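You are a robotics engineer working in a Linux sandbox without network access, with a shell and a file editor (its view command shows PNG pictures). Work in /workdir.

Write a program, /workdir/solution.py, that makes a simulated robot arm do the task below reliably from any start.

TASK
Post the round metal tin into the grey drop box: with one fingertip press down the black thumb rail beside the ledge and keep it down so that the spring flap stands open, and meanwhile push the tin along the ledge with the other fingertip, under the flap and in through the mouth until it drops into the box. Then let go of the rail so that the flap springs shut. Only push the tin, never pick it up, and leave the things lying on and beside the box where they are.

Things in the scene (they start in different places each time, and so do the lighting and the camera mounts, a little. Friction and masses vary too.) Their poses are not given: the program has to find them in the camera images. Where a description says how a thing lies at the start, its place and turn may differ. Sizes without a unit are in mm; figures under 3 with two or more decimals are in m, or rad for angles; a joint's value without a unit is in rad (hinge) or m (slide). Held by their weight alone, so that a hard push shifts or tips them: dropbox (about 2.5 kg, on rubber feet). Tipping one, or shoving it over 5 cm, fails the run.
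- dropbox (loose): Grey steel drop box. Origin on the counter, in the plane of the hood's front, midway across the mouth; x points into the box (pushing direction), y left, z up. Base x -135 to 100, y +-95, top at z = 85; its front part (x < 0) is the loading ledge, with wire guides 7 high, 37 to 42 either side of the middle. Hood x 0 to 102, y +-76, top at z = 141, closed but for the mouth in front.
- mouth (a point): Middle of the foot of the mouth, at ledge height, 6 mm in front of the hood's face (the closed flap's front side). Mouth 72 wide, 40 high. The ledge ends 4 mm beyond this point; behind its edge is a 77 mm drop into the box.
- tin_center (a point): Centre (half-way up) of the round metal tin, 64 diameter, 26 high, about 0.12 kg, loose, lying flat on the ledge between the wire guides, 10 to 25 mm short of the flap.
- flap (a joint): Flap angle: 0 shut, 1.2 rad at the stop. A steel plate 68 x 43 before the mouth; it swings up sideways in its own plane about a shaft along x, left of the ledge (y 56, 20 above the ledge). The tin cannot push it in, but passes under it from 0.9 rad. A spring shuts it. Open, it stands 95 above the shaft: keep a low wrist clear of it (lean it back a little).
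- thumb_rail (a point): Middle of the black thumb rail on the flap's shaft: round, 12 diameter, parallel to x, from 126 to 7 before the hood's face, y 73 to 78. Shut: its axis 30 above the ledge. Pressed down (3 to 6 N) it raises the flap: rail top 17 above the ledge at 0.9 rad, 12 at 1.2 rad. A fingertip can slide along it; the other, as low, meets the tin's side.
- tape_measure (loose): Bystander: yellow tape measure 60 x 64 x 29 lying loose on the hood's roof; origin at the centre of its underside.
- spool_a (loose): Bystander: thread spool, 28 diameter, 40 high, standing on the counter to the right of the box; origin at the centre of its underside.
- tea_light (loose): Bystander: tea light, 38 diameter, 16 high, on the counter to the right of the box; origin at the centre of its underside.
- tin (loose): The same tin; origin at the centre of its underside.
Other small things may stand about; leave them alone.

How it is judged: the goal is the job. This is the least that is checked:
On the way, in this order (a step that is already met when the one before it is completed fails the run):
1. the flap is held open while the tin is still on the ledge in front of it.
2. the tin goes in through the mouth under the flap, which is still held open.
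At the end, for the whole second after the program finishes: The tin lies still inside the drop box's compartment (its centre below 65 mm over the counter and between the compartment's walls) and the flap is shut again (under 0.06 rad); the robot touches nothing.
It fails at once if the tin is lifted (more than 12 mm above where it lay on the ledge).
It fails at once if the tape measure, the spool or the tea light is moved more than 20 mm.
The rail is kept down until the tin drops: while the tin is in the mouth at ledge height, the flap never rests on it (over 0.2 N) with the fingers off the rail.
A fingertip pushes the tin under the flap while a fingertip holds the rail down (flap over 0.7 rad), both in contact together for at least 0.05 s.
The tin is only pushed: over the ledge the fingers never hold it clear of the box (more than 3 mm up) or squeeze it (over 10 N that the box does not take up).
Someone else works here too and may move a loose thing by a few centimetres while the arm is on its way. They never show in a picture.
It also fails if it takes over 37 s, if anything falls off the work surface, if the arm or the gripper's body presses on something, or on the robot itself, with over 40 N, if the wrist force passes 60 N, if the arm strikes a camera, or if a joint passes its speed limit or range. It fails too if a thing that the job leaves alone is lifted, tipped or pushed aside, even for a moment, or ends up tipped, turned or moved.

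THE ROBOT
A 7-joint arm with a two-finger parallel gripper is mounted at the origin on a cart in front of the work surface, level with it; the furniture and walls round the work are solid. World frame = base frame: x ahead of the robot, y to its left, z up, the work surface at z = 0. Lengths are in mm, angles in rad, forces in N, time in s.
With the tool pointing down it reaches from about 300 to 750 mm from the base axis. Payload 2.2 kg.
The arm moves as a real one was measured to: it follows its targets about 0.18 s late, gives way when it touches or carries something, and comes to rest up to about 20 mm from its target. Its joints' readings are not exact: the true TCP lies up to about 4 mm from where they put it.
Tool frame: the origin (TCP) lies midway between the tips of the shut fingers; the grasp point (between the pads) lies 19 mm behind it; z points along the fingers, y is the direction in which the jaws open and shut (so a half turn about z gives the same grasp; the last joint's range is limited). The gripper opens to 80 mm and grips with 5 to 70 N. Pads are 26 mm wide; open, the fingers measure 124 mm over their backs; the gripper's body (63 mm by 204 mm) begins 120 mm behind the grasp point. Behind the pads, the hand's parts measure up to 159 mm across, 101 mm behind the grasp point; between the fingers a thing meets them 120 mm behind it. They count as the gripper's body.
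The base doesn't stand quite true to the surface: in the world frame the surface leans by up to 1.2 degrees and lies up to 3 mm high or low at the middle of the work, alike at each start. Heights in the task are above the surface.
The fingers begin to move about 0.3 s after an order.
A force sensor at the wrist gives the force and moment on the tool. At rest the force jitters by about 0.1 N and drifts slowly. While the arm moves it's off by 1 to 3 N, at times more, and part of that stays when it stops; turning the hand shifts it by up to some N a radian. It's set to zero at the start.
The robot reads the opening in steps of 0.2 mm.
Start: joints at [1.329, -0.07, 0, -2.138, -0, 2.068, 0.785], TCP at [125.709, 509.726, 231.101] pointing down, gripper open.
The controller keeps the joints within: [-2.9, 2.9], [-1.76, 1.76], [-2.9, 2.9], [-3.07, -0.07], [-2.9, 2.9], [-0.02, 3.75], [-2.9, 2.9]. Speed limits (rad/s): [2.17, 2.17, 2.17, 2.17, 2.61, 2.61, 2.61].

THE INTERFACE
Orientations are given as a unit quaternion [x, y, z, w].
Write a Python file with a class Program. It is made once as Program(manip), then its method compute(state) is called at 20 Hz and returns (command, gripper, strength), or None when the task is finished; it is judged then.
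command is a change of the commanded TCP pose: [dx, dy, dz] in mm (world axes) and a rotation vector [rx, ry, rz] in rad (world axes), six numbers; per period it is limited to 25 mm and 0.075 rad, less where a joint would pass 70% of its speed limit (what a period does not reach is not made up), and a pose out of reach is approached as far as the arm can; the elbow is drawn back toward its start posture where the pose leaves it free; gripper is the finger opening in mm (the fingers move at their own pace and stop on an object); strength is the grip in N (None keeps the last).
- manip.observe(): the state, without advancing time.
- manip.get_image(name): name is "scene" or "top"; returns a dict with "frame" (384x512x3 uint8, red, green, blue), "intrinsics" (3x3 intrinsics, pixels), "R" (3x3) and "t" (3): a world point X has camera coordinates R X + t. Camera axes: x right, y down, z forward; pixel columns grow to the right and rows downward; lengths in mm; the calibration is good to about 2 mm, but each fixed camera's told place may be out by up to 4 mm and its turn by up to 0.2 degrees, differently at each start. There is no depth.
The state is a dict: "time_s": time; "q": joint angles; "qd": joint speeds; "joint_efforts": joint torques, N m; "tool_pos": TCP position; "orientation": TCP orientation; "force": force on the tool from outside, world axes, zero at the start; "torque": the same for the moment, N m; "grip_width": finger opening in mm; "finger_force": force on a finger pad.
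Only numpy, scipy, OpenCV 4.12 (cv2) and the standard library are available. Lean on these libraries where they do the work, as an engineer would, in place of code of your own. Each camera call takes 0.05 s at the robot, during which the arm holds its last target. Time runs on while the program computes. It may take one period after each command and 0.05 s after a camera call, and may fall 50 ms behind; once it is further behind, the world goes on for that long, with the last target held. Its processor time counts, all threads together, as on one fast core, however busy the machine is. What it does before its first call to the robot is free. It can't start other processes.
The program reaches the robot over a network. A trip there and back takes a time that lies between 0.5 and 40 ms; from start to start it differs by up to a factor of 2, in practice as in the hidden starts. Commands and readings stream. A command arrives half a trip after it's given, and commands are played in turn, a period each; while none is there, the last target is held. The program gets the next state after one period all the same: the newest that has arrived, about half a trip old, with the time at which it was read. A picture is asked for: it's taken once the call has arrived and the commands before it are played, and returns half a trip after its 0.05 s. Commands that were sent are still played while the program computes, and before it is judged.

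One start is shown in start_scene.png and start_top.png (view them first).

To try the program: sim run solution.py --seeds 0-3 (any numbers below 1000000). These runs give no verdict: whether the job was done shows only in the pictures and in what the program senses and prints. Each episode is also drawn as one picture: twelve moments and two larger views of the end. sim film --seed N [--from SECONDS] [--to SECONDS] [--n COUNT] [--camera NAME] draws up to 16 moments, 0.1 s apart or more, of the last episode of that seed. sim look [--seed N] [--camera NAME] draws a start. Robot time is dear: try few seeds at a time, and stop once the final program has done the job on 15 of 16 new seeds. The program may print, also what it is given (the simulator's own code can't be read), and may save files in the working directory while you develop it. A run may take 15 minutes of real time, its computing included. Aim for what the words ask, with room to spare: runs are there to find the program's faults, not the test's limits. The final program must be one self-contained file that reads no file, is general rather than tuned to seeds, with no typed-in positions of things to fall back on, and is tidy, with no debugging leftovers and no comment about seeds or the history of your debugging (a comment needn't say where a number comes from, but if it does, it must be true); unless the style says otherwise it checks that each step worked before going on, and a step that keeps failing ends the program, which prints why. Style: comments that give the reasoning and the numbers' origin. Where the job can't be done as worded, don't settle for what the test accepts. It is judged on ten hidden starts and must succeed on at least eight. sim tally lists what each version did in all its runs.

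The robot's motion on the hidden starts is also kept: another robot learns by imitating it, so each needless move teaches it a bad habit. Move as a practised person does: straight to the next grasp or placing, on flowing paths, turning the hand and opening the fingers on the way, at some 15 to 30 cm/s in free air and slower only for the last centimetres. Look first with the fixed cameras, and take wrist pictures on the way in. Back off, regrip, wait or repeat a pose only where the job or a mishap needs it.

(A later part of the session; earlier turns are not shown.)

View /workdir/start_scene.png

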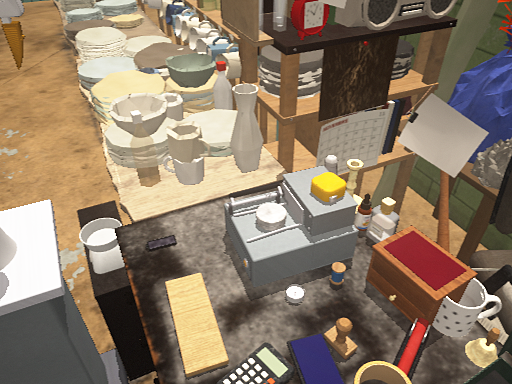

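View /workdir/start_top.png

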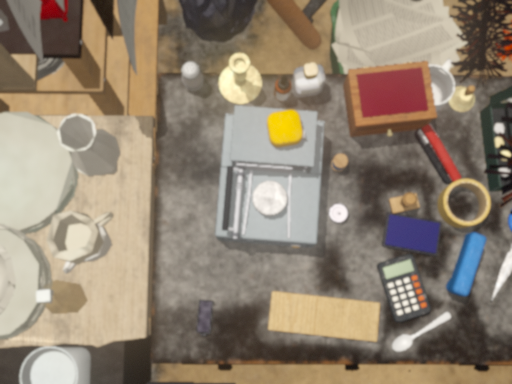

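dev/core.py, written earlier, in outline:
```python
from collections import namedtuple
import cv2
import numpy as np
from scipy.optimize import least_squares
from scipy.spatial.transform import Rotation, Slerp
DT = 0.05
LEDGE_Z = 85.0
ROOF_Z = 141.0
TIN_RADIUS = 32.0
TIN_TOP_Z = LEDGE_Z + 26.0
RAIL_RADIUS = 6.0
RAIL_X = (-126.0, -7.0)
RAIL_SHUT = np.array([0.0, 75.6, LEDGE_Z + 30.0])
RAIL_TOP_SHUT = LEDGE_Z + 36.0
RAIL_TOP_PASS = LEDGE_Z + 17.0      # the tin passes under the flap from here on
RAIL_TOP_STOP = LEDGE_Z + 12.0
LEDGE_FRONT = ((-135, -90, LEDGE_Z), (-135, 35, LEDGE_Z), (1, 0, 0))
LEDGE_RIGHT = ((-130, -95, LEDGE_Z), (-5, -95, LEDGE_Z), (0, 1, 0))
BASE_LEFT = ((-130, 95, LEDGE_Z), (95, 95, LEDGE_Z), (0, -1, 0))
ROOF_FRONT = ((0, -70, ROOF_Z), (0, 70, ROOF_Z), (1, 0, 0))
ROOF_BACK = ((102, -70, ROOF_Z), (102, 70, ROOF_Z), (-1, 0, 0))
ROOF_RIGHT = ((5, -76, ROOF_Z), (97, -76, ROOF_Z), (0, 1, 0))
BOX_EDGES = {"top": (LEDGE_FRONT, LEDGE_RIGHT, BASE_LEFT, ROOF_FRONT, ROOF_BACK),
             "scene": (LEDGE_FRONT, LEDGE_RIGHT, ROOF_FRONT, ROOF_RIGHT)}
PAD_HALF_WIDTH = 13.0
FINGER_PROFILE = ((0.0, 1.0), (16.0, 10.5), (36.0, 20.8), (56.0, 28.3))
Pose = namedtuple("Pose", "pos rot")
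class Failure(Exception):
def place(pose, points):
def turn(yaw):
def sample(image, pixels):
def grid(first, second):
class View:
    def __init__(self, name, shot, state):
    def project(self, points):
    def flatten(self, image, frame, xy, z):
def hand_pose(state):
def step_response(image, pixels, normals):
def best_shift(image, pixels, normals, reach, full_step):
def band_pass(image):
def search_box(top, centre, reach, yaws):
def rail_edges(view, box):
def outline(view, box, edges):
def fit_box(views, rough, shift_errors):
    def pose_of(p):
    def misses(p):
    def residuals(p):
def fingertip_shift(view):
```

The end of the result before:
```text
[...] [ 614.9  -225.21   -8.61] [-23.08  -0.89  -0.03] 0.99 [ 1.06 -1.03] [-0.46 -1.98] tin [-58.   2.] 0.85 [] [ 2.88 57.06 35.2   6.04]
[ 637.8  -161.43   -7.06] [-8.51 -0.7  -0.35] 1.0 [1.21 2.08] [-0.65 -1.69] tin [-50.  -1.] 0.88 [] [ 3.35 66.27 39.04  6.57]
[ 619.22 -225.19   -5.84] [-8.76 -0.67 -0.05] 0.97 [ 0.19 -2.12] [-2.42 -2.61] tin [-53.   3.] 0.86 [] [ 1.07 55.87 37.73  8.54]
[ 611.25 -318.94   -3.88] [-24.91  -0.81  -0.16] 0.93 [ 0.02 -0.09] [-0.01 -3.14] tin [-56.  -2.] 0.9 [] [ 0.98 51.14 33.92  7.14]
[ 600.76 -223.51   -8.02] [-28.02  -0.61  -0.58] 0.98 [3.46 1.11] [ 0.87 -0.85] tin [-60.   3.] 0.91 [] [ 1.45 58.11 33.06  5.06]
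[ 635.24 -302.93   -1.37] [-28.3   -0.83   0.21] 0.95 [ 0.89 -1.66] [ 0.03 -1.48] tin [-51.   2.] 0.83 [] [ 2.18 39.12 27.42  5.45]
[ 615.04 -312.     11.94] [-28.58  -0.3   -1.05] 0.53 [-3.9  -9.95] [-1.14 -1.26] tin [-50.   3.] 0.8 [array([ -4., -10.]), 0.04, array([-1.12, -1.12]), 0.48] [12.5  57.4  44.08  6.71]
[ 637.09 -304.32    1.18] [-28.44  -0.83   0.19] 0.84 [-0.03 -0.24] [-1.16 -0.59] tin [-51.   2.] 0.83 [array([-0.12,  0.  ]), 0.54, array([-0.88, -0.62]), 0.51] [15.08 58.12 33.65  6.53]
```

```bash
cd /workdir; cat > dev/probe_tail.py <<'E'

import pickle
def hand_at(box,x_r,y_r,z,psi,lean,w):
    rot=box.rot*Rotation.from_euler("ZYX",[psi,-lean,np.pi])
    return Pose(place(box,[x_r,y_r,z])+rot.apply([0,w/2,0]),rot)
def diff(a,b): return np.r_[a.pos-b.pos,(a.rot*b.rot.inv()).as_rotvec()]
def add(a,d): return Pose(a.pos+d[:3],Rotation.from_rotvec(d[3:])*a.rot)
def ease(T,ramp):
    n=int(np.ceil(T/DT));t=(np.arange(n)+.5)*DT
    v=np.sin(np.pi/2*np.clip(np.minimum(t,n*DT-t)/ramp,0,1))**2
    return np.cumsum(v)/v.sum()
class Program:
    def __init__(s,m): s.m=m; s.g=s.run(); s.log=[]; s.ims=[];s.tag=''
    def compute(s,st):
        s.st=st;s.hand=hand_pose(st)
        c=next(s.g,None)
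        if c is None: pickle.dump((s.log,s.ims,s.box.pos,s.box.rot.as_quat()),open('/workdir/data/probe.pkl','wb')); return None
        s.log.append((st,s.tag,*[np.r_[p.pos,p.rot.as_quat()] for p in (s.ref,s.model,s.cmd)]))
        return c
    def step(s,ref,g=1):
        s.model=add(s.model,diff(s.ref,s.model)*.27)
        e=diff(s.model,s.hand)
        s.I+=g*5*DT*e
        s.ref=ref
        cmd=add(ref,g*1.*e+s.I)
        c=diff(cmd,s.cmd);s.cmd=cmd
        return c,s.w,70
    def move(s,to,T,ramp):
        a=s.ref;d=diff(to,a)
        for u in ease(T,ramp): yield s.step(add(a,d*u))
    def wait(s,T):
        for i in range(int(T*20)): yield s.step(s.ref)
    def pic(s):
        V=[];d={}
        for n in('top','scene'):
            d[n]=s.m.get_image(n);d['state']=s.m.observe();d['state_'+n]=d['state'];V.append(View(n,d[n],d['state']))
        s.ims.append(d);return V
    def run(s):
        s.ref=s.model=s.cmd=s.hand;s.I=np.zeros(6);s.w=75
        V=s.pic()
        s.box,sh=fit_box(V,search_box(V[0],np.array([550.,-200,0]),250,np.radians(np.arange(-88,90,4))),[2,1.5])
        print(s.box.pos,sh,find_tin(V[0],s.box))
        a=s.ref;b=hand_at(s.box,-88,75,LEDGE_Z+62,-.35,.42,s.w)
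        cy=lambda p:np.array([np.hypot(*p[:2]),np.arctan2(p[1],p[0]),p[2]])
        s.tag='swing'
        for u in ease(4.2,.8):
            r,t,z=cy(a.pos)*(1-u)+cy(b.pos)*u
            r-=60*4*u*(1-u)
            yield s.step(Pose(np.array([r*np.cos(t),r*np.sin(t),z+65*4*u*(1-u)]),add(a,diff(b,a)*u).rot),.4)
        yield from s.wait(.2)
        V=s.pic()
        for v in V: v.shift,sc=fingertip_shift(v);print(v.shift,sc)
        s.box,sh=fit_box(V,s.box,[.15,.15]);print(s.box.pos,sh,find_tin(V[0],s.box))
        s.model=s.hand
        first=True
        for psi,lean,ys in ((-.35,.05,(75,70,80,67,83)),(0,.3,(75,72,78,70))):
          for y in ys:
            x=-113-s.w*np.sin(psi)
            s.tag='move'
            yield from s.move(hand_at(s.box,x,y,LEDGE_Z+44+13*np.sin(lean),psi,lean,s.w),1. if first else .6,.3);first=False
            yield from s.wait(.2)
            f0=s.st['force'];s.tag='down %g %g %g'%(psi,lean,y)
            z=44+13*np.sin(lean)
            while z>6+13*np.sin(lean) and (s.st['force']-f0)[2]<10:
                z-=1.5
                yield s.step(hand_at(s.box,x,y,LEDGE_Z+z,psi,lean,s.w))
            yield from s.wait(.15)
            s.tag='up'
            yield from s.move(hand_at(s.box,x,y,LEDGE_Z+44+13*np.sin(lean),psi,lean,s.w),.5,.2)
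E
cat dev/core.py dev/probe_tail.py > dev/probe.py; sim run dev/probe.py --seeds 1
cat > dev/pl.py <<'E'
import sys; sys.path.insert(0,'dev')
from core import *
import pickle
np.set_printoptions(precision=1,suppress=True,linewidth=200,floatmode='fixed')
log,ims,o,q=pickle.load(open('data/probe.pkl','rb'));B=Rotation.from_quat(q).inv()
def tip(p,w):
    r=Rotation.from_quat(p[3:]);return B.apply(p[:3]-r.apply([0,w/2,0])-o)-[0,0,85]
for i,(st,tag,ref,mod,cmd) in enumerate(log):
    if i%(4 if tag[:2] in('sw','up') else 2):continue
    h=np.r_[st['tool_pos'],st['orientation']];w=st['grip_width']
    print('%.2f'%st['time_s'],tag,tip(h,w),'e',tip(h,w)-tip(mod,w),'c',tip(cmd,w)-tip(ref,w),'F',B.apply(st['force']),np.degrees(B.apply((Rotation.from_quat(h[3:])*Rotation.from_quat(mod[3:]).inv()).as_rotvec())),'%.1f'%w)
E
python3 dev/pl.py
```

```text
seed 1: ran (28.82 s, 0.07 s of it while the program computed)
  peaks (forces smoothed over 0.04 s; joint_speed as a share of its limit): {'wrist_N': 33.78, 'joint_speed': 0.65}
  printed:
    [ 628.75528482 -165.23658149   -8.88748465] 0.9424083769633508 (array([-58.,  -1.]), np.float32(0.9337065))
    [-0.25   3.625] 0.50546235
    [0.375 1.125] 0.58586794
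    [ 631.09031878 -161.4652065    -3.30015466] 0.8534031413612565 (array([-58.,  -1.]), np.float32(0.9291291))
seed 1 drawn, picture: /workdir/pics/film_14_1.png
1 run
0.00 swing [-592.8  635.6  156.7] e [0.0 0.0 0.0] c [0.0 0.0 0.0] F [0.0 0.0 0.0] [0.0 0.0 0.0] 80.5
0.42 swing [-592.8  635.6  156.7] e [-0.8  0.3 -0.1] c [ 0.4 -0.2  0.1] F [-0.1  0.1 -0.1] [-0.0  0.0  0.1] 80.5
0.62 swing [-590.3  635.3  156.7] e [-7.4  3.1 -1.5] c [ 4.9 -2.0  1.0] F [-0.4  0.3 -0.0] [-0.1  0.3  1.0] 77.5
0.82 swing [-573.9  633.1  157.0] e [-12.8   9.5  -4.6] c [11.8 -7.4  3.6] F [-1.1  0.8 -0.5] [-0.5  0.8  2.2] 75.1
1.02 swing [-533.8  620.4  161.6] e [-5.8 11.6 -4.9] c [ 12.8 -12.9   5.9] F [-0.6  0.6 -0.2] [-0.8  0.6  2.0] 75.1
1.23 swing [-487.4  594.2  171.5] e [2.1 4.9 0.4] c [  9.9 -13.4   4.6] F [-0.3  0.2  0.2] [-0.9  0.5  1.0] 75.1
1.43 swing [-449.2  566.8  178.7] e [ 1.7 -0.3  4.2] c [  9.3 -11.9   1.8] F [ 1.3  0.5 -0.2] [-0.5  0.3  0.5] 75.1
1.62 swing [-414.7  542.8  178.8] e [-1.1 -0.3  2.4] c [ 10.6 -11.8   1.3] F [-0.8  0.5 -0.4] [-0.2  0.2  0.5] 75.1
1.82 swing [-377.8  517.7  176.8] e [0.2 0.4 0.2] c [ 10.5 -12.3   1.9] F [0.0 0.7 0.9] [-0.3  0.2  0.3] 75.1
2.02 swing [-341.7  490.2  175.8] e [2.3 0.4 0.7] c [  9.1 -12.6   1.7] F [-0.3 -0.0 -0.3] [-0.2  0.2  0.1] 75.1
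2.23 swing [-309.8  460.9  173.8] e [1.9 0.3 1.8] c [  8.5 -12.9   0.8] F [ 0.9  0.8 -0.1] [-0.1  0.2  0.1] 75.1
2.42 swing [-280.0  429.8  169.1] e [1.0 0.2 1.9] c [  8.5 -13.1   0.2] F [-0.6 -0.4  0.2] [0.0 0.1 0.1] 75.1
2.62 swing [-250.7  397.0  162.4] e [1.0 0.1 1.6] c [  8.1 -13.3  -0.3] F [-0.5  0.5  0.8] [0.1 0.1 0.0] 75.1
2.83 swing [-223.0  362.4  154.5] e [1.1 0.2 1.7] c [  7.7 -13.6  -0.8] F [-0.6 -0.1  0.4] [0.1 0.1 0.0] 75.1
3.02 swing [-198.4  325.3  146.5] e [-0.3 -0.1  3.5] c [  8.2 -13.7  -2.5] F [-0.4 -0.4  0.0] [ 0.2 -0.1  0.0] 75.1
3.23 swing [-175.5  286.3  137.1] e [-1.7 -0.1  5.4] c [  9.2 -13.8  -5.1] F [-0.1  0.4 -0.7] [ 0.4 -0.2  0.0] 75.1
3.42 swing [-152.7  245.9  123.2] e [-1.2  0.9  4.5] c [  9.6 -14.6  -6.7] F [0.1 0.7 0.2] [ 0.3 -0.2  0.0] 75.1
3.62 swing [-131.1  202.9  106.7] e [0.2 1.7 2.8] c [  9.2 -15.8  -7.3] F [-0.5  0.1 -1.3] [ 0.2 -0.1  0.0] 75.1
3.83 swing [-112.3  156.5   90.0] e [1.4 0.9 2.1] c [  8.3 -16.2  -7.9] F [-0.5  0.1 -0.5] [ 0.1 -0.1 -0.1] 75.1
4.03 swing [-99.8 110.2  71.9] e [ 0.9 -4.8 -1.2] c [  7.9 -13.1  -6.8] F [-1.9  0.0 -0.7] [ 0.2 -0.2 -0.8] 75.1
4.22 swing [-94.7  77.1  55.8] e [ -1.4 -11.0  -7.3] c [ 9.0 -7.1 -2.3] F [-0.9 -0.7 -1.1] [ 0.4 -0.0 -1.4] 75.1
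4.42 swing [-90.0  64.2  50.4] e [  0.3 -12.1  -8.3] c [8.5 7.4 7.8] F [-1.0 -0.7 -0.4] [ 0.3  0.0 -1.5] 75.1
4.62 move [-85.1  70.1  53.8] e [ 1.0 -0.4 -0.8] c [5.9 2.5 5.2] F [-0.2 -0.3 -0.1] [ 0.0 -0.1 -0.1] 75.1
4.89 move [-81.7  82.4  59.7] e [ 5.8 11.5  4.0] c [ -1.6 -15.2  -1.7] F [-0.9  0.5  0.0] [-0.1 -0.8  1.1] 75.1
4.99 move [-81.9  78.9  59.8] e [6.3 7.6 4.0] c [ -5.2 -15.8  -3.6] F [-1.0  1.8  0.5] [-0.3 -1.4  0.7] 75.1
5.09 move [-84.6  67.6  57.6] e [ 3.8 -4.1  2.3] c [-5.1 -3.6 -3.4] F [-1.0  0.5  0.5] [-0.4 -2.2 -1.2] 75.1
5.19 move [-93.4  58.2  51.8] e [ -5.0 -14.0  -2.4] c [ 4.9 12.1  1.9] F [-1.6 -0.5 -0.1] [-0.4 -1.9 -2.3] 75.1
5.29 move [-101.7   57.2   48.3] e [-13.4 -15.4  -4.5] c [19.1 21.4  6.2] F [-2.8 -1.7 -1.2] [-0.3 -0.3 -1.6] 75.1
5.39 move [-100.2   67.0   52.0] e [-12.0  -6.1   0.8] c [24.3 16.7  1.3] F [-2.7 -1.1 -1.3] [-0.0  0.6 -0.1] 75.1
5.49 move [-87.7  81.5  59.7] e [ 0.2  7.9 10.2] c [ 13.7   0.5 -12.0] F [-0.5  0.9  1.0] [ 0.2 -0.1  1.0] 75.1
5.59 move [-75.2  90.5  61.4] e [12.6 16.4 13.5] c [ -3.6 -15.5 -22.0] F [0.4 2.6 1.7] [ 0.2 -1.2  0.8] 75.1
5.69 move [-74.4  87.9  50.9] e [13.2 13.4  4.4] c [-11.1 -19.9 -16.6] F [0.2 1.9 0.7] [-0.0 -0.8  0.1] 75.1
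5.79 move [-84.9  74.7  33.8] e [  2.5  -0.0 -11.9] c [-3.3 -8.4  3.5] F [-0.5  3.6  1.5] [-0.1  1.5 -0.5] 75.1
5.89 move [-86.5  73.2  29.2] e [  0.9  -1.7 -16.0] c [-2.2 -5.9 15.5] F [1.4 9.1 2.6] [ 1.0  2.0 -0.3] 75.1
5.99 down -0.35 0.05 75 [-84.6  73.5  34.0] e [  2.7  -1.5 -10.9] c [-5.0 -5.5 16.7] F [-1.2  0.9 -0.3] [0.9 1.5 0.1] 75.1
6.09 down -0.35 0.05 75 [-81.8  70.4  42.9] e [ 5.5 -4.6 -0.8] c [-10.2  -0.5   8.4] F [-0.6  0.5 -0.1] [0.1 0.5 0.8] 75.1
6.19 down -0.35 0.05 75 [-80.6  68.5  51.6] e [ 6.7 -6.5 10.0] c [-14.8   4.6  -6.2] F [-0.5  0.4  1.1] [-0.4 -0.4  0.8] 75.1
6.29 down -0.35 0.05 75 [-85.1  71.0  52.6] e [ 2.2 -4.0 13.4] c [-12.1   4.5 -16.3] F [-0.4  0.1  1.6] [-0.3 -0.4  0.3] 75.1
6.39 down -0.35 0.05 75 [-94.9  75.1  43.6] e [-7.6  0.0  7.2] c [  0.2   1.0 -14.6] F [-1.7  1.0  0.6] [-0.1  0.6  0.1] 75.1
6.49 down -0.35 0.05 75 [-101.5   77.8   31.1] e [-14.2   2.7  -2.4] c [13.3 -2.8 -5.0] F [-1.6  0.4 -0.7] [-0.1  1.4  0.2] 75.1
6.59 down -0.35 0.05 75 [-98.1  77.3  21.4] e [-10.8   2.3  -9.2] c [16.1 -3.7  5.8] F [-1.4  0.5 -0.9] [-0.2  1.1  0.1] 75.1
6.69 down -0.35 0.05 75 [-90.1  74.5  17.5] e [ -2.9  -0.5 -10.2] c [10.6 -1.0 11.9] F [-1.8  0.3 -0.3] [-0.3  0.1 -0.2] 75.1
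6.79 down -0.35 0.05 75 [-84.5  74.3  19.2] e [ 2.8 -0.8 -5.5] c [ 4.2 -0.2 10.6] F [-1.8  2.1 -1.9] [-0.1 -0.3 -0.5] 75.1
6.89 down -0.35 0.05 75 [-79.7  74.6  23.0] e [ 7.6 -0.4  1.3] c [-3.8 -0.3  4.0] F [-1.0  1.1 -0.2] [-0.1 -0.8 -0.5] 75.1
6.99 down -0.35 0.05 75 [-78.9  74.9  23.7] e [ 8.4 -0.2  5.0] c [-8.9 -0.5 -1.9] F [-0.6  1.1 -0.2] [-0.1 -0.9 -0.4] 75.1
7.09 down -0.35 0.05 75 [-80.8  74.7  22.3] e [ 6.4 -0.3  6.6] c [-10.5  -0.2  -6.6] F [0.0 1.3 0.9] [-0.0 -0.7 -0.5] 75.1
7.19 down -0.35 0.05 75 [-85.9  74.8  18.0] e [ 1.4 -0.3  5.3] c [-6.8 -0.1 -8.1] F [-0.7  1.1  0.5] [ 0.1 -0.1 -0.4] 75.1
7.29 down -0.35 0.05 75 [-92.3  74.7  11.2] e [-5.0 -0.3  1.5] c [ 1.3  0.1 -5.7] F [-1.0 -0.1  0.2] [ 0.1  0.7 -0.2] 75.1
7.39 down -0.35 0.05 75 [-95.4  74.7   4.9] e [-8.1 -0.4 -2.9] c [ 8.2  0.3 -0.3] F [-1.7  0.1 -0.1] [ 0.2  1.2 -0.1] 75.1
7.59 up [-89.5  74.9   5.2] e [-2.2 -0.2 -3.4] c [7.9 0.4 3.7] F [-1.3  0.4 -0.3] [0.1 0.2 0.0] 75.1
7.79 up [-81.7  75.8   9.8] e [  5.6   0.7 -14.6] c [-2.8 -1.1 24.9] F [-1.1  0.1 -0.3] [-0.0 -0.9  0.2] 75.1
7.99 move [-82.0  75.1  36.0] e [ 5.2  0.0 -2.7] c [-8.7 -0.7 23.9] F [-0.9  0.5  0.1] [ 0.4  0.2 -0.0] 75.1
8.09 move [-83.2  74.6  57.3] e [ 4.1 -0.3 15.9] c [-9.6 -0.2 -0.3] F [-0.6  0.3  1.4] [0.5 0.2 0.0] 75.1
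8.19 move [-83.7  74.0  70.5] e [ 3.6 -0.3 27.6] c [-11.1   0.0 -24.7] F [0.0 0.5 2.7] [ 0.3 -0.7  0.2] 75.1
8.29 move [-89.6  74.5  65.6] e [-2.4  1.2 21.9] c [ -4.7  -1.9 -31.2] F [-1.4  0.5  3.0] [ 0.1 -0.5  0.5] 75.1
8.39 move [-96.8  75.1  46.6] e [-9.6  3.1  2.4] c [  6.3  -5.1 -15.7] F [-1.7  0.4  0.6] [0.1 0.1 0.6] 75.1
8.49 move [-100.0   73.8   26.2] e [-12.8   2.7 -18.1] c [15.7 -6.2 11.6] F [-1.1  1.9 -1.1] [0.0 1.0 0.5] 75.1
8.59 move [-96.6  73.4  18.2] e [ -9.4   2.7 -26.3] c [17.7 -7.5 32.4] F [-3.9  4.2 -2.6] [-0.0  1.4  0.5] 75.1
8.69 move [-86.0  73.3  26.2] e [  1.3   2.9 -18.4] c [ 7.8 -9.2 35.1] F [-2.8  4.6 -4.3] [-0.2  0.5  0.6] 75.1
8.79 down -0.35 0.05 70 [-73.5  71.7  44.4] e [13.7  1.5  0.2] c [-9.9 -8.9 19.1] F [ 0.8  0.9 -0.6] [-0.3 -0.8  0.4] 75.1
8.89 down -0.35 0.05 70 [-68.6  65.6  63.3] e [18.6 -4.6 20.7] c [-23.9  -1.3  -9.4] F [-0.2 -0.2  1.2] [-0.3 -1.8 -0.3] 75.1
8.99 down -0.35 0.05 70 [-75.9  60.3  68.7] e [11.4 -9.8 28.4] c [-23.6   8.3 -30.9] F [-0.2 -0.8  3.2] [-0.2 -1.6 -0.9] 75.1
9.09 down -0.35 0.05 70 [-93.5  61.5  54.1] e [-6.3 -8.5 16.3] c [ -5.3  11.7 -29.0] F [-1.9 -1.0  1.0] [ 0.1  0.2 -1.1] 75.1
9.19 down -0.35 0.05 70 [-106.0   68.9   30.7] e [-18.8  -1.1  -4.3] c [15.7  5.9 -8.9] F [0.1 0.6 3.1] [ 0.3  1.5 -0.5] 75.1
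9.29 down -0.35 0.05 70 [-102.6   77.5   14.5] e [-15.3   7.5 -17.6] c [20.5 -5.4 11.9] F [-1.4  2.0 -1.5] [0.2 1.2 0.5] 75.1
9.39 down -0.35 0.05 70 [-92.5  80.5   9.2] e [ -5.3  10.4 -20.0] c [ 14.5 -13.6  24.4] F [-1.5  1.6 -2.8] [0.1 0.5 1.0] 75.1
9.49 down -0.35 0.05 70 [-78.1  75.6  17.7] e [ 9.2  5.5 -8.5] c [ -2.7 -12.2  18.9] F [-0.9  1.6 -1.1] [-0.1 -0.7  0.7] 75.1
9.59 down -0.35 0.05 70 [-74.2  71.9  26.9] e [13.0  1.9  3.7] c [-13.0  -9.6   6.1] F [-0.3  6.5 -2.6] [-0.1 -0.7  0.2] 75.1
9.69 down -0.35 0.05 70 [-76.4  72.0  30.2] e [10.9  1.9 10.1] c [-16.7 -10.6  -4.6] F [ 2.2  5.9 -0.5] [-0.0 -0.5  0.2] 75.1
9.79 down -0.35 0.05 70 [-81.8  72.1  28.0] e [ 5.5  2.0 10.8] c [-14.8 -11.7 -10.9] F [1.5 4.8 3.1] [ 0.0 -0.1  0.1] 75.1
9.89 down -0.35 0.05 70 [-88.8  71.9  21.2] e [-1.5  1.8  7.0] c [ -7.9 -12.4 -11.1] F [1.1 5.9 2.8] [0.1 0.3 0.0] 75.1
9.99 down -0.35 0.05 70 [-93.8  71.8  13.5] e [-6.6  1.7  2.3] c [ -0.1 -13.2  -8.1] F [-0.3  6.2  2.4] [ 0.1  0.3 -0.0] 75.1
10.09 down -0.35 0.05 70 [-95.0  71.8   7.5] e [-7.8  1.7 -1.1] c [  5.0 -14.1  -4.5] F [-1.2  6.5  2.9] [ 0.1  0.2 -0.1] 75.1
10.19 up [-94.6  71.8   4.0] e [-7.3  1.7 -3.2] c [  8.2 -14.9  -1.0] F [-3.7  6.8  7.9] [ 0.0  0.2 -0.0] 75.1
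10.39 up [-93.4  71.6   4.5] e [-6.1  1.6 -6.8] c [ 13.4 -16.4   6.7] F [-5.8  6.9  2.3] [ 0.0  0.2 -0.0] 75.1
10.59 up [-89.1  71.5  10.3] e [ -1.8   1.5 -19.0] c [ 13.2 -17.9  34.0] F [-3.1  7.3 -4.8] [0.1 0.4 0.0] 75.1
10.69 move [-83.4  71.5  22.1] e [  3.9   1.4 -14.3] c [  6.3 -18.5  37.5] F [-2.4  7.1 -5.5] [0.1 0.7 0.1] 75.1
10.79 move [-75.7  70.0  41.9] e [11.6 -0.1  1.6] c [ -6.0 -17.2  23.1] F [-0.6  2.7 -0.7] [ 0.1  0.2 -0.0] 75.1
10.89 move [-68.7  61.2  64.2] e [18.5 -9.6 21.9] c [-21.7  -4.3  -5.8] F [-0.2  0.4  1.5] [-0.1 -1.5 -0.7] 75.1
10.99 move [-73.0  54.0  73.4] e [ 14.3 -18.4  30.0] c [-25.6  12.9 -28.5] F [ 0.5 -1.5  3.7] [-0.3 -2.1 -1.4] 75.1
11.09 move [-90.3  57.8  61.6] e [ -3.1 -17.0  17.6] c [ -9.2  20.6 -27.0] F [-1.3 -2.4  2.1] [-0.1 -0.5 -1.1] 75.1
11.19 move [-107.7   72.8   39.1] e [-20.4  -4.3  -5.2] c [16.6 11.7 -4.5] F [-3.2 -0.2 -0.2] [0.2 1.7 0.1] 75.1
11.29 move [-108.9   90.4   22.7] e [-21.6  11.9 -21.8] c [29.0 -8.5 21.3] F [-2.2  1.9 -2.2] [0.4 2.2 1.3] 75.1
11.39 move [-94.5  98.8  22.3] e [ -7.3  19.6 -22.2] c [ 20.5 -25.4  33.4] F [-1.1  2.1 -3.5] [0.2 1.0 1.4] 75.1
11.49 down -0.35 0.05 80 [-73.5  92.3  38.5] e [13.8 12.7 -6.1] c [ -4.7 -26.2  22.7] F [ 0.4  1.9 -1.0] [-0.0 -1.2  0.5] 75.1
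11.59 down -0.35 0.05 80 [-61.1  74.1  57.7] e [26.2 -5.7 14.2] c [-29.3  -7.4  -2.3] F [0.2 0.4 1.5] [-0.4 -2.5 -1.1] 75.1
11.69 down -0.35 0.05 80 [-69.2  57.8  65.5] e [ 18.0 -22.1  24.0] c [-31.8  18.3 -23.3] F [-0.3 -2.0  2.1] [-0.5 -1.7 -2.1] 75.1
11.79 down -0.35 0.05 80 [-88.3  57.4  55.8] e [ -1.1 -22.6  16.7] c [-14.7  30.6 -25.9] F [-0.2 -1.9  2.4] [-0.2  0.2 -1.6] 75.1
11.89 down -0.35 0.05 80 [-107.4   74.6   34.4] e [-20.2  -5.4  -2.0] c [12.5 18.8 -8.6] F [-3.1 -0.1  0.7] [ 0.1  2.2 -0.0] 75.1
11.99 down -0.35 0.05 80 [-109.8   97.3   16.9] e [-22.5  17.2 -16.6] c [26.3 -9.8 12.9] F [-2.1  1.1 -2.6] [0.2 2.0 2.0] 75.1
12.09 down -0.35 0.05 80 [-99.6 106.2  11.9] e [-12.3  26.2 -18.7] c [ 23.5 -31.6  24.4] F [-2.8  1.5 -3.4] [0.0 0.8 2.4] 75.1
12.19 down -0.35 0.05 80 [-82.6  94.3  21.3] e [ 4.6 14.3 -6.4] c [  6.5 -28.9  17.2] F [-1.3  3.3 -0.2] [-0.2 -0.9  1.0] 75.1
12.29 down -0.35 0.05 80 [-68.0  69.3  35.8] e [ 19.3 -10.7  11.2] c [-16.3  -1.8  -3.8] F [0.4 1.9 2.7] [-0.6 -2.2 -1.2] 75.1
12.39 down -0.35 0.05 80 [-68.8  50.9  40.6] e [ 18.4 -29.2  18.9] c [-25.3  29.3 -20.4] F [ 0.2 -3.2  2.4] [-0.7 -1.8 -2.5] 75.1
12.49 down -0.35 0.05 80 [-82.5  53.1  30.6] e [  4.8 -26.8  11.9] c [-16.1  41.4 -20.6] F [-1.2 -5.9  3.5] [-0.5 -0.1 -1.7] 74.9
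12.59 down -0.35 0.05 80 [-95.2  71.8  15.4] e [-7.9 -8.1 -0.3] c [-0.9 29.6 -9.9] F [-0.5 -1.4  1.6] [-0.1  1.3 -0.1] 74.9
12.69 down -0.35 0.05 80 [-102.1  100.4    1.4] e [-14.8  20.3 -11.3] c [13.0 -5.7  5.7] F [ -9.7 -10.8  27.9] [0.3 1.8 2.3] 75.1
12.79 down -0.35 0.05 80 [-100.0  101.3    3.2] e [-12.8  21.2  -7.6] c [ 17.6 -17.5   6.3] F [-5.0  0.1  2.1] [-0.2  1.4  2.4] 75.1
12.99 up [-82.8  75.6  12.3] e [ 4.4 -4.5  0.9] c [ 2.4  0.5 -0.3] F [-0.0  0.1  0.8] [ 0.2 -1.1 -1.4] 75.1
13.19 up [-83.4  75.4  12.7] e [  3.9  -4.6 -13.3] c [-1.5  7.4 21.2] F [-1.4 -0.2 -0.6] [ 0.6 -0.6 -1.2] 75.1
13.39 move [-82.9  86.8  33.9] e [ 4.4  6.7 -5.2] c [-5.6 -6.6 25.4] F [-0.9  1.8 -1.4] [0.1 0.6 0.8] 75.1
13.49 move [-80.3  86.9  54.6] e [ 7.0  7.2 12.9] c [-11.4 -10.8   3.1] F [-1.0  0.4  1.2] [ 0.0 -0.0  0.9] 75.1
13.59 move [-79.4  81.7  68.7] e [ 7.8  3.5 25.7] c [-16.2  -9.4 -21.3] F [-0.2  0.3  2.5] [-0.1 -1.1  0.3] 75.1
13.69 move [-87.4  74.1  65.6] e [-0.1 -1.4 21.8] c [ -9.4  -4.4 -29.3] F [ 0.1 -0.2  1.4] [-0.1 -0.6 -0.5] 75.1
13.79 move [-98.4  68.2  48.2] e [-11.1  -4.2   4.0] c [  5.8   0.2 -16.1] F [-1.4 -0.6  0.4] [ 0.0  0.6 -1.1] 75.1
13.89 move [-101.7   66.9   30.2] e [-14.4  -3.0 -14.2] c [16.4  0.9  7.3] F [-2.3  4.6  3.8] [ 0.1  1.2 -0.7] 75.1
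13.99 move [-97.3  70.4  23.6] e [-10.1   1.8 -21.0] c [17.8 -4.4 24.1] F [-2.3  1.3 -0.6] [0.1 1.3 0.3] 75.1
14.09 move [-85.1  70.0  31.3] e [  2.1   2.1 -13.3] c [ 6.3 -5.9 24.4] F [-1.3  1.4 -0.1] [-0.1  0.1  0.6] 75.1
14.19 down -0.35 0.05 67 [-70.9  67.1  46.8] e [16.4 -0.4  2.6] c [-14.6  -3.5   9.3] F [ 1.6 -0.0  1.8] [-0.3 -1.5  0.5] 75.1
14.29 down -0.35 0.05 67 [-69.1  64.0  58.2] e [18.2 -3.3 15.6] c [-25.7   0.7 -10.1] F [-0.2  0.4  1.8] [-0.4 -1.9  0.2] 75.1
14.39 down -0.35 0.05 67 [-79.4  62.6  57.9] e [ 7.8 -4.5 17.6] c [-20.8   4.1 -21.1] F [-0.4 -0.3  2.8] [-0.2 -0.7 -0.1] 75.1
14.49 down -0.35 0.05 67 [-95.6  64.4  44.5] e [-8.3 -2.8  6.7] c [ -2.7   4.0 -15.3] F [-1.5  1.5 -0.1] [ 0.0  1.0 -0.2] 75.1
14.59 down -0.35 0.05 67 [-103.4   67.2   29.9] e [-16.2   0.1  -5.0] c [13.1  1.5 -2.1] F [-0.8  3.1  2.3] [ 0.2  1.5 -0.0] 75.1
14.69 down -0.35 0.05 67 [-99.4  70.7  22.6] e [-12.1   3.6  -9.4] c [15.7 -3.5  6.6] F [-2.5  1.5  1.0] [0.1 0.9 0.4] 75.1
14.79 down -0.35 0.05 67 [-92.0  71.3  21.9] e [-4.7  4.3 -7.2] c [11.7 -6.2  8.5] F [-1.9  2.4  0.8] [0.0 0.1 0.6] 75.1
14.89 down -0.35 0.05 67 [-83.9  69.8  26.9] e [3.3 2.8 0.7] c [ 2.9 -6.4  1.3] F [-1.5  1.4  2.0] [-0.1 -0.6  0.5] 75.1
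14.99 down -0.35 0.05 67 [-78.6  67.2  31.4] e [8.7 0.1 8.2] c [-6.3 -4.1 -9.5] F [-1.6  1.6  3.8] [-0.2 -1.2  0.3] 75.1
15.09 down -0.35 0.05 67 [-79.0  66.1  30.6] e [ 8.2 -0.9 10.4] c [-10.1  -2.6 -16.8] F [-0.6  3.1  4.7] [-0.1 -1.1  0.2] 75.1
15.19 down -0.35 0.05 67 [-81.9  66.8  25.4] e [ 5.3 -0.2  8.2] c [-10.3  -3.1 -19.0] F [1.1 1.9 3.2] [ 0.0 -0.6  0.0] 75.1
15.29 down -0.35 0.05 67 [-86.8  67.2  16.1] e [0.5 0.2 1.9] c [ -6.3  -3.6 -14.5] F [0.6 1.0 3.0] [0.2 0.4 0.0] 75.1
15.39 down -0.35 0.05 67 [-90.1  67.4   6.6] e [-2.8  0.4 -4.6] c [-1.9 -3.8 -6.5] F [-0.0  6.5  4.8] [ 0.3  1.0 -0.0] 75.1
15.49 down -0.35 0.05 67 [-90.2  68.5   3.1] e [-2.9  1.4 -5.5] c [-0.3 -5.7 -2.6] F [-5.7  3.4 12.5] [0.3 1.0 0.0] 75.1
15.59 up [-90.1  68.6   4.0] e [-2.9  1.5 -3.2] c [ 1.2 -6.5 -3.1] F [-3.8  4.3  4.9] [0.3 0.8 0.0] 75.1
15.79 up [-90.0  68.6   4.1] e [-2.7  1.5 -7.2] c [ 3.8 -8.1  5.4] F [-4.5  4.7  4.8] [0.2 0.5 0.0] 75.1
15.99 up [-88.4  70.1   8.6] e [ -1.1   3.0 -20.7] c [  4.1 -11.8  34.9] F [-4.5  7.3 -2.8] [0.2 0.1 0.2] 75.1
16.09 move [-88.2  72.9  20.1] e [ -0.9   5.8 -16.3] c [  4.5 -17.2  39.7] F [-5.0  6.4 -2.1] [0.2 0.1 0.5] 75.1
16.19 move [-83.1  69.8  44.4] e [4.2 2.6 4.1] c [ -1.8 -16.1  20.2] F [-1.0  1.1 -0.7] [ 0.1 -0.7  0.3] 75.1
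16.29 move [-77.5  60.4  69.7] e [ 9.8 -7.9 27.4] c [-11.7  -3.0 -14.1] F [0.1 0.4 2.9] [-0.3 -1.8 -0.4] 75.1
16.39 move [-78.6  53.9  78.1] e [  8.7 -17.0  34.7] c [-15.4  13.7 -38.5] F [ 0.1 -1.2  4.1] [-0.4 -2.2 -1.0] 75.1
16.49 move [-90.0  58.3  62.9] e [ -2.7 -16.4  18.9] c [ -4.4  21.6 -34.8] F [-1.7 -1.5  2.0] [-0.2 -0.5 -0.8] 75.1
16.59 move [-101.5   73.6   35.3] e [-14.2  -4.6  -9.0] c [13.1 14.0 -6.0] F [-2.6 -0.2 -0.9] [ 0.2  1.7 -0.0] 75.1
16.69 move [-101.4   92.5   13.6] e [-14.1  12.0 -30.9] c [20.5 -6.6 29.1] F [-0.7  1.1 -2.9] [0.4 2.4 0.6] 75.1
16.79 move [-91.3 102.8  11.7] e [ -4.0  21.2 -32.9] c [ 13.8 -25.7  48.1] F [-1.7  2.7 -3.7] [0.2 1.5 0.7] 75.1
16.89 down -0.35 0.05 83 [-72.9  97.1  32.2] e [ 14.4  14.8 -12.4] c [ -9.3 -28.0  36.9] F [ 1.0  2.4 -1.4] [-0.1 -0.9  0.2] 75.1
16.99 down -0.35 0.05 83 [-63.1  77.7  61.2] e [24.2 -4.9 17.7] c [-30.5  -8.5   1.8] F [0.7 0.7 2.4] [-0.5 -2.5 -1.1] 75.1
17.09 down -0.35 0.05 83 [-72.5  58.9  78.9] e [ 14.7 -24.0  37.3] c [-30.2  20.4 -34.7] F [-0.1 -2.1  3.8] [-0.7 -2.1 -1.7] 75.1
17.19 down -0.35 0.05 83 [-92.1  56.9  71.2] e [ -4.8 -26.0  32.1] c [-10.8  35.9 -47.1] F [-1.0 -2.0  2.6] [-0.5 -0.4 -1.2] 75.1
17.29 down -0.35 0.05 83 [-110.1   74.9   42.2] e [-22.8  -8.1   5.9] c [ 16.8  24.8 -27.5] F [-2.4 -1.7  0.2] [-0.2  1.6  0.4] 75.1
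17.39 down -0.35 0.05 83 [-110.8  100.3   11.5] e [-23.5  17.3 -22.1] c [29.7 -6.2  8.3] F [-2.3  0.9 -3.2] [0.1 1.9 2.1] 75.1
17.49 down -0.35 0.05 83 [-103.7  107.6    2.3] e [-16.5  24.6 -28.7] c [ 31.3 -26.0  29.7] F [-15.0   3.5   2.6] [-0.2  2.1  1.6] 75.1
17.59 up [-91.0 100.1  12.4] e [ -3.7  17.0 -17.3] c [ 22.6 -28.4  28.7] F [-3.0  4.0 -2.8] [0.1 1.0 0.1] 75.1
17.79 up [-57.1  54.9  48.8] e [ 30.2 -28.2  18.0] c [-33.3  28.6 -13.8] F [ 1.6 -2.8  2.7] [-0.6 -3.2 -1.7] 75.1
17.99 up [-91.7  76.7  32.3] e [-4.4 -6.3 -5.9] c [-10.0  28.8   3.0] F [-1.1 -1.4  0.0] [0.2 0.9 0.8] 75.1
18.09 move [-105.6  107.7   20.8] e [-18.3  24.7 -20.4] c [ 11.7 -10.9  26.3] F [-1.5  1.6 -2.6] [0.7 2.5 2.1] 75.1
18.19 move [-103.1  114.7   24.3] e [-15.6  31.7 -18.6] c [ 17.4 -33.5  34.4] F [-3.3  1.3 -2.6] [0.4 2.2 1.6] 75.1
18.29 move [-89.5  99.9  41.0] e [-0.4 17.3 -3.1] c [  4.7 -30.2  22.6] F [-0.5  3.0 -1.2] [ 0.3  1.1 -1.3] 75.1
18.39 move [-75.4  70.5  62.3] e [ 18.0 -11.1  17.1] c [-20.7  -1.0  -4.1] F [ 1.9 -0.3  1.8] [ 0.3  0.9 -5.4] 75.1
18.49 move [-72.6  47.4  72.1] e [ 26.8 -32.4  25.8] c [-42.2  33.1 -25.6] F [ 0.5 -2.9  4.0] [ 0.4  1.4 -6.8] 75.1
18.59 move [-83.3  48.9  61.9] e [ 21.8 -29.1  14.9] c [-49.1  45.4 -24.3] F [ 0.2 -2.7  2.0] [ 0.8  1.4 -5.4] 75.1
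18.69 move [-104.4   74.8   38.3] e [ 4.4 -1.9 -9.1] c [-36.3  23.8   1.4] F [ 0.1 -1.7  0.9] [ 0.9  0.4 -1.5] 75.1
18.79 move [-129.8  104.7   18.5] e [-19.1  28.8 -29.1] c [ -6.3 -17.2  34.0] F [-3.8  3.6 -2.9] [ 0.4 -0.2  2.3] 75.1
18.89 down 0 0.3 75 [-141.5  114.2   19.9] e [-29.7  38.6 -27.9] c [ 18.8 -46.1  47.8] F [-4.5  4.3 -3.1] [0.1 0.2 2.9] 75.1
18.99 down 0 0.3 75 [-129.7   95.5   44.4] e [-17.4  20.1  -2.3] c [ 17.1 -40.8  27.0] F [-3.3  3.3 -2.3] [-0.0 -0.2  0.7] 75.1
19.09 down 0 0.3 75 [-107.4   61.3   76.8] e [  5.3 -13.9  32.1] c [ -5.3  -4.6 -19.2] F [ 0.2 -1.4  2.3] [ 0.0 -1.3 -2.7] 75.1
19.19 down 0 0.3 75 [-94.4  36.2  90.6] e [ 18.4 -38.9  48.4] c [-26.5  37.0 -58.4] F [ 0.8 -4.8  5.5] [-0.4 -2.1 -3.9] 75.1
19.29 down 0 0.3 75 [-101.9   41.0   70.3] e [ 11.0 -34.1  30.7] c [-25.9  50.8 -59.3] F [-0.1 -3.2  1.7] [-0.5 -0.4 -2.0] 75.1
19.39 down 0 0.3 75 [-114.6   68.4   33.7] e [-1.7 -6.5 -3.0] c [-14.0  30.8 -28.6] F [  1.1 -10.8   6.0] [-0.3  1.7  0.8] 74.9
19.49 down 0 0.3 75 [-121.0   97.6    4.7] e [ -8.1  22.5 -29.1] c [-4.4 -5.8  9.1] F [-5.0  0.0  4.0] [0.1 2.2 2.5] 75.1
19.59 down 0 0.3 75 [-113.3  100.9    7.4] e [ -0.3  25.8 -23.8] c [-11.3 -22.3  17.2] F [-1.1  2.7 -1.3] [0.1 0.4 2.1] 75.1
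19.79 up [-108.3   64.2   38.3] e [  4.7 -10.8   8.8] c [-21.8  10.5 -12.4] F [-0.5  4.1 -1.3] [ 0.7 -0.3 -1.9] 75.1
19.99 up [-115.2   56.1   47.9] e [ -2.2 -19.0  12.6] c [-15.5  39.2 -31.6] F [-1.4 -2.6  0.8] [-0.1  0.0 -1.1] 75.1
20.19 move [-120.2   95.9   31.9] e [ -7.2  20.8 -11.8] c [-4.2 -5.8 -3.5] F [-0.8  3.0 -0.5] [-0.2  0.9  2.5] 75.1
20.29 move [-117.4   99.5   32.9] e [ -4.4  24.5 -12.8] c [ -4.3 -21.8   4.1] F [-1.2  3.3 -1.7] [0.1 0.7 2.0] 75.1
20.39 move [-109.0   82.3   42.5] e [ 4.0  7.5 -4.2] c [-13.5 -11.4  -1.1] F [-0.5  1.1 -0.5] [ 0.0 -0.4  0.1] 75.1
20.49 move [-102.4   56.0   54.5] e [ 10.6 -18.3   7.3] c [-24.9  20.1 -14.8] F [-0.0 -1.5  0.1] [-0.1 -1.5 -2.3] 75.1
20.59 move [-105.0   42.9   59.9] e [  8.0 -30.8  12.4] c [-26.7  46.8 -25.7] F [-1.4 -4.2  1.1] [-0.2 -1.3 -2.8] 75.1
20.69 move [-111.6   54.2   56.5] e [  1.4 -18.8   8.8] c [-21.8  46.5 -27.3] F [-1.3 -3.0  1.5] [-0.1 -0.2 -1.3] 75.1
20.79 move [-117.9   82.4   48.1] e [-4.9  9.9  0.4] c [-13.8  17.1 -20.2] F [-1.1  0.9  0.5] [-0.0  0.9  1.6] 75.1
20.89 move [-122.2  105.6   41.4] e [-9.2 33.3 -6.4] c [ -5.3 -20.4 -10.9] F [-1.4  2.8 -1.1] [0.2 1.6 3.2] 75.1
20.99 down 0 0.3 72 [-119.3  102.5   41.3] e [-6.3 30.3 -6.6] c [ -4.5 -33.8  -7.2] F [-0.6  4.2 -1.2] [0.3 1.0 2.3] 75.1
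21.09 down 0 0.3 72 [-113.8   74.0   46.0] e [-0.8  1.9 -0.7] c [ -8.9 -10.7 -12.0] F [-0.7  0.5 -0.6] [ 0.2 -0.2 -0.7] 75.1
21.19 down 0 0.3 72 [-111.3   40.4   51.8] e [  1.7 -31.7   7.1] c [-11.9  34.4 -22.2] F [-1.3 -3.0 -0.4] [-0.3 -0.9 -3.0] 75.1
21.29 down 0 0.3 72 [-111.9   30.1   52.8] e [  1.1 -42.0  10.5] c [-12.0  65.3 -30.7] F [-1.7 -4.2  0.6] [-0.7 -1.1 -2.8] 75.1
21.39 down 0 0.3 72 [-111.5   53.7   47.3] e [  1.5 -18.3   7.7] c [-13.2  55.0 -32.4] F [-1.6 -3.3  0.6] [-0.7 -0.5 -0.2] 75.1
21.49 down 0 0.3 72 [-112.1   96.2   36.7] e [ 0.9 24.1 -0.0] c [-13.2   6.3 -25.6] F [-0.4  1.7 -1.1] [-0.1  0.7  2.8] 75.1
21.59 down 0 0.3 72 [-112.8  123.3   27.0] e [ 0.2 51.3 -6.8] c [-12.5 -44.1 -16.1] F [-0.2  6.1 -0.4] [0.8 1.3 3.4] 75.1
21.69 down 0 0.3 72 [-109.8  117.4   24.7] e [ 3.2 45.5 -6.2] c [-16.5 -62.3 -13.1] F [-5.4 19.1 10.6] [1.6 0.7 1.2] 74.9
21.79 down 0 0.3 72 [-108.2   94.9   27.6] e [ 4.8 23.0 -1.3] c [-20.4 -55.1 -16.9] F [-2.0 15.8  2.8] [ 1.9  0.1 -1.2] 74.9
21.99 up [-115.0   29.2   28.7] e [ -2.0 -42.8   0.1] c [-14.6  31.5 -18.5] F [-1.9  1.3  4.5] [-0.9 -0.5 -1.8] 74.9
22.19 up [-112.5   54.8   27.4] e [  0.5 -17.3  -9.7] c [-15.4  40.3  -3.2] F [-1.0 -9.2 -2.2] [-1.7 -0.2  0.9] 75.1
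22.39 move [-107.7   96.1   36.2] e [ 5.3 24.0 -8.4] c [-25.1 -13.0   6.3] F [ 1.2 -1.0 -3.6] [ 0.1 -0.3  0.7] 75.1
22.49 move [-111.4   91.0   47.2] e [ 1.6 18.8  1.1] c [-22.7 -18.4  -2.5] F [-0.6  1.6  0.5] [ 0.6  0.2 -0.1] 75.1
22.59 move [-114.8   72.2   59.9] e [-1.8 -0.7 12.9] c [-18.7  -1.5 -19.3] F [-0.3  1.0  1.4] [ 0.6  0.0 -1.2] 75.1
22.69 move [-116.2   52.9   66.5] e [ -3.2 -21.3  19.2] c [-15.9  27.4 -34.7] F [-0.7 -3.3  2.4] [ 0.1 -0.6 -1.5] 75.1
22.79 move [-119.4   52.4   61.2] e [ -6.4 -23.2  13.7] c [ -9.9  41.3 -37.0] F [-1.8 -2.9  1.2] [-0.0 -0.2 -0.9] 75.1
22.89 move [-120.5   72.3   48.3] e [-7.5 -4.4  0.6] c [ -5.0  27.8 -26.1] F [-0.7 -1.0 -0.3] [-0.1  0.6  0.7] 75.1
22.99 move [-117.4   99.1   35.7] e [ -4.4  21.7 -12.1] c [-5.4 -5.9 -8.8] F [-0.6 -5.4 -2.2] [0.1 0.9 1.8] 75.1
23.09 move [-113.5  107.7   31.0] e [ -0.5  30.0 -16.8] c [ -8.6 -28.7   4.1] F [-1.6  4.4 -0.3] [0.3 0.7 1.5] 75.1
23.19 down 0 0.3 78 [-108.2   95.4   37.3] e [  4.8  17.6 -10.1] c [-15.4 -27.5   3.7] F [ 0.3  2.8 -1.4] [ 0.3 -0.1  0.2] 74.9
23.29 down 0 0.3 78 [-103.6   66.6   49.2] e [  9.4 -11.4   3.4] c [-24.5   3.1  -9.7] F [-0.1 -0.6  0.9] [-0.1 -1.1 -1.6] 75.1
23.39 down 0 0.3 78 [-106.6   43.9   57.7] e [  6.4 -34.1  14.1] c [-25.3  40.4 -26.4] F [-1.7 -3.9  1.2] [-0.6 -1.3 -2.2] 75.1
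23.49 down 0 0.3 78 [-112.3   48.1   56.6] e [  0.7 -30.0  15.7] c [-20.6  52.7 -35.9] F [-1.1 -5.0  0.9] [-0.5 -0.6 -1.3] 75.1
23.59 down 0 0.3 78 [-119.6   78.2   45.2] e [-6.6  0.2  7.1] c [-11.0  27.2 -32.2] F [-1.7 -1.2  1.0] [-0.2  0.8  1.3] 75.1
23.69 down 0 0.3 78 [-121.8  110.1   32.3] e [-8.8 32.1 -3.0] c [ -4.3 -17.2 -21.8] F [-0.7  3.0 -0.3] [0.2 1.3 2.7] 75.1
23.79 down 0 0.3 78 [-118.3  118.6   22.9] e [-5.3 40.5 -9.5] c [ -4.5 -45.8 -11.1] F [-0.2  4.1 -0.5] [0.7 0.8 2.1] 75.1
23.89 down 0 0.3 78 [-114.6  108.9   21.5] e [-1.6 31.0 -7.9] c [ -6.9 -53.5  -8.3] F [-8.6 20.2  7.8] [ 1.5  0.4 -0.3] 74.9
23.99 down 0 0.3 78 [-110.9   87.3   26.3] e [ 2.1  9.3 -0.1] c [-11.2 -39.8 -15.0] F [-2.3 13.9  1.5] [ 1.3 -0.3 -1.4] 74.9
24.09 down 0 0.3 78 [-111.4   60.1   28.4] e [  1.6 -17.8   5.0] c [-11.8  -7.1 -22.1] F [-2.4  6.5  0.8] [ 0.2 -0.6 -1.3] 74.9
24.19 down 0 0.3 78 [-114.4   45.4   27.4] e [ -1.4 -32.6   7.0] c [ -8.4  22.8 -27.4] F [-1.1  3.1  3.4] [-1.0 -0.4 -0.6] 74.9
24.29 down 0 0.3 78 [-115.3   52.0   23.8] e [ -2.3 -26.0   6.4] c [ -6.4  30.7 -30.2] F [-0.5 -2.0  1.1] [-1.4  0.0  0.5] 74.9
24.39 down 0 0.3 78 [-113.8   72.5   16.1] e [-0.8 -5.5  1.7] c [ -7.3  16.0 -27.0] F [-1.1 -1.0 -0.2] [-0.8  0.4  1.0] 75.1
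24.49 down 0 0.3 78 [-110.7   95.0    7.3] e [ 2.3 16.9 -4.5] c [-11.1 -12.4 -19.4] F [ 0.5  2.8 -0.6] [0.2 0.4 0.9] 75.1
24.59 up [-108.7  101.3    0.4] e [  4.3  23.2 -10.0] c [-15.0 -30.3  -9.5] F [-0.8  2.2 -1.1] [0.9 0.2 0.1] 75.1
24.79 up [-110.6   60.6    1.8] e [  2.4 -17.5 -12.7] c [-16.5   8.8   5.2] F [-0.3 -1.1 -1.7] [-0.2 -0.3 -1.5] 75.1
24.99 up [-111.8   58.8   23.4] e [  1.2 -19.1  -9.1] c [-16.2  35.0  13.8] F [-0.3 -2.5 -2.0] [-1.0 -0.4  0.4] 74.9
25.09 move [-109.7   82.5   43.6] e [3.3 4.4 4.0] c [-19.7  12.6   0.6] F [0.4 0.4 0.5] [-0.1 -0.2  1.3] 75.1
25.19 move [-108.2  103.5   64.0] e [ 4.8 25.5 20.6] c [-23.5 -19.0 -24.2] F [-0.2  2.9  1.1] [ 0.8 -0.5  1.2] 75.1
25.29 move [-108.8  103.6   73.7] e [ 4.2 26.1 28.2] c [-25.2 -33.4 -45.5] F [0.4 3.1 3.5] [ 0.9 -1.0  0.6] 75.1
25.39 move [-116.2   82.8   65.1] e [-3.2  6.7 18.5] c [-17.3 -20.3 -46.6] F [-1.6  1.5  1.8] [ 0.5 -0.5 -0.9] 75.1
25.49 move [-124.8   55.0   45.7] e [-11.8 -19.3  -1.5] c [ -3.8  11.9 -28.7] F [-1.8 -2.3 -0.9] [-0.2  0.4 -1.9] 75.1
25.59 move [-128.6   41.5   27.0] e [-15.6 -31.0 -20.5] c [ 7.5 38.4 -1.7] F [-2.5 -3.2 -2.0] [-0.8  1.3 -1.5] 75.1
25.69 move [-122.5   51.5   21.1] e [ -9.5 -19.8 -26.6] c [ 7.3 39.3 17.5] F [-1.7 -2.2 -3.4] [-0.9  1.6 -0.0] 75.1
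25.79 move [-104.2   76.4   33.8] e [  8.8   5.6 -14.0] c [-12.8  14.7  14.0] F [-0.8  0.3 -2.5] [-0.8  0.1  1.8] 75.1
25.89 down 0 0.3 70 [-89.6  98.5  54.3] e [23.4 28.0  6.5] c [-37.7 -19.3  -7.0] F [1.9 4.2 0.2] [ 0.0 -1.6  2.3] 75.1
25.99 down 0 0.3 70 [-91.8  97.5  68.6] e [21.2 27.3 21.9] c [-47.0 -33.2 -31.7] F [0.4 3.7 2.1] [ 0.6 -1.7  1.3] 75.1
26.09 down 0 0.3 70 [-107.3   72.0   68.3] e [ 5.7  1.9 23.5] c [-36.6 -12.7 -45.5] F [2.1 1.2 2.6] [ 0.7 -0.9 -1.2] 75.1
26.19 down 0 0.3 70 [-130.5   42.4   51.5] e [-17.5 -27.7   9.2] c [ -7.4  26.9 -38.1] F [-2.3 -3.3  0.4] [ 0.5  0.9 -2.8] 75.1
26.29 down 0 0.3 70 [-142.2   34.3   31.9] e [-29.2 -35.8  -7.7] c [ 18.0  52.7 -19.5] F [-3.7 -4.2 -1.6] [-0.2  1.7 -2.3] 75.1
26.39 down 0 0.3 70 [-133.1   55.0   20.2] e [-20.1 -15.1 -16.6] c [20.6 43.3 -3.0] F [-3.3 -2.7 -2.7] [-0.8  1.2  0.2] 75.1
26.49 down 0 0.3 70 [-111.9   91.4   20.7] e [  1.1  21.3 -13.1] c [1.7 1.2 1.0] F [-0.8  2.5 -2.8] [-0.6  0.1  2.7] 75.1
26.59 down 0 0.3 70 [-91.5 114.0  30.5] e [21.5 43.9 -0.3] c [-27.1 -41.4  -9.8] F [ 1.1  6.5 -0.9] [ 0.2 -1.3  3.0] 75.1
26.69 down 0 0.3 70 [-86.3 101.4  37.5] e [26.7 31.3  9.6] c [-45.7 -47.2 -23.5] F [-0.3  3.9  1.1] [ 0.7 -1.7  1.0] 75.1
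26.79 down 0 0.3 70 [-97.2  60.3  35.3] e [15.8 -9.8 10.4] c [-44.4  -7.3 -29.7] F [-0.2  0.1  1.3] [ 0.4 -0.8 -2.2] 75.1
26.89 down 0 0.3 70 [-115.5   30.3   27.6] e [ -2.5 -39.6   5.3] c [-27.0  40.0 -27.9] F [-1.1  0.6  4.9] [-0.3  0.3 -2.8] 74.9
26.99 up [-131.3   36.2   16.4] e [-18.3 -33.8  -4.5] c [ -3.8  52.7 -17.3] F [-2.0 -3.5 -0.4] [-0.4  1.6 -1.6] 74.9
27.19 up [-122.1  100.4   12.4] e [ -9.1  30.4 -11.2] c [  4.0 -15.9   0.4] F [-0.9  3.8 -1.5] [-0.0  0.5  3.0] 75.1
27.39 up [-95.7  87.8  34.4] e [17.3 17.8 -2.2] c [-30.9 -36.8  -2.6] F [0.4 3.9 0.5] [ 0.6 -1.9 -0.2] 75.1
```

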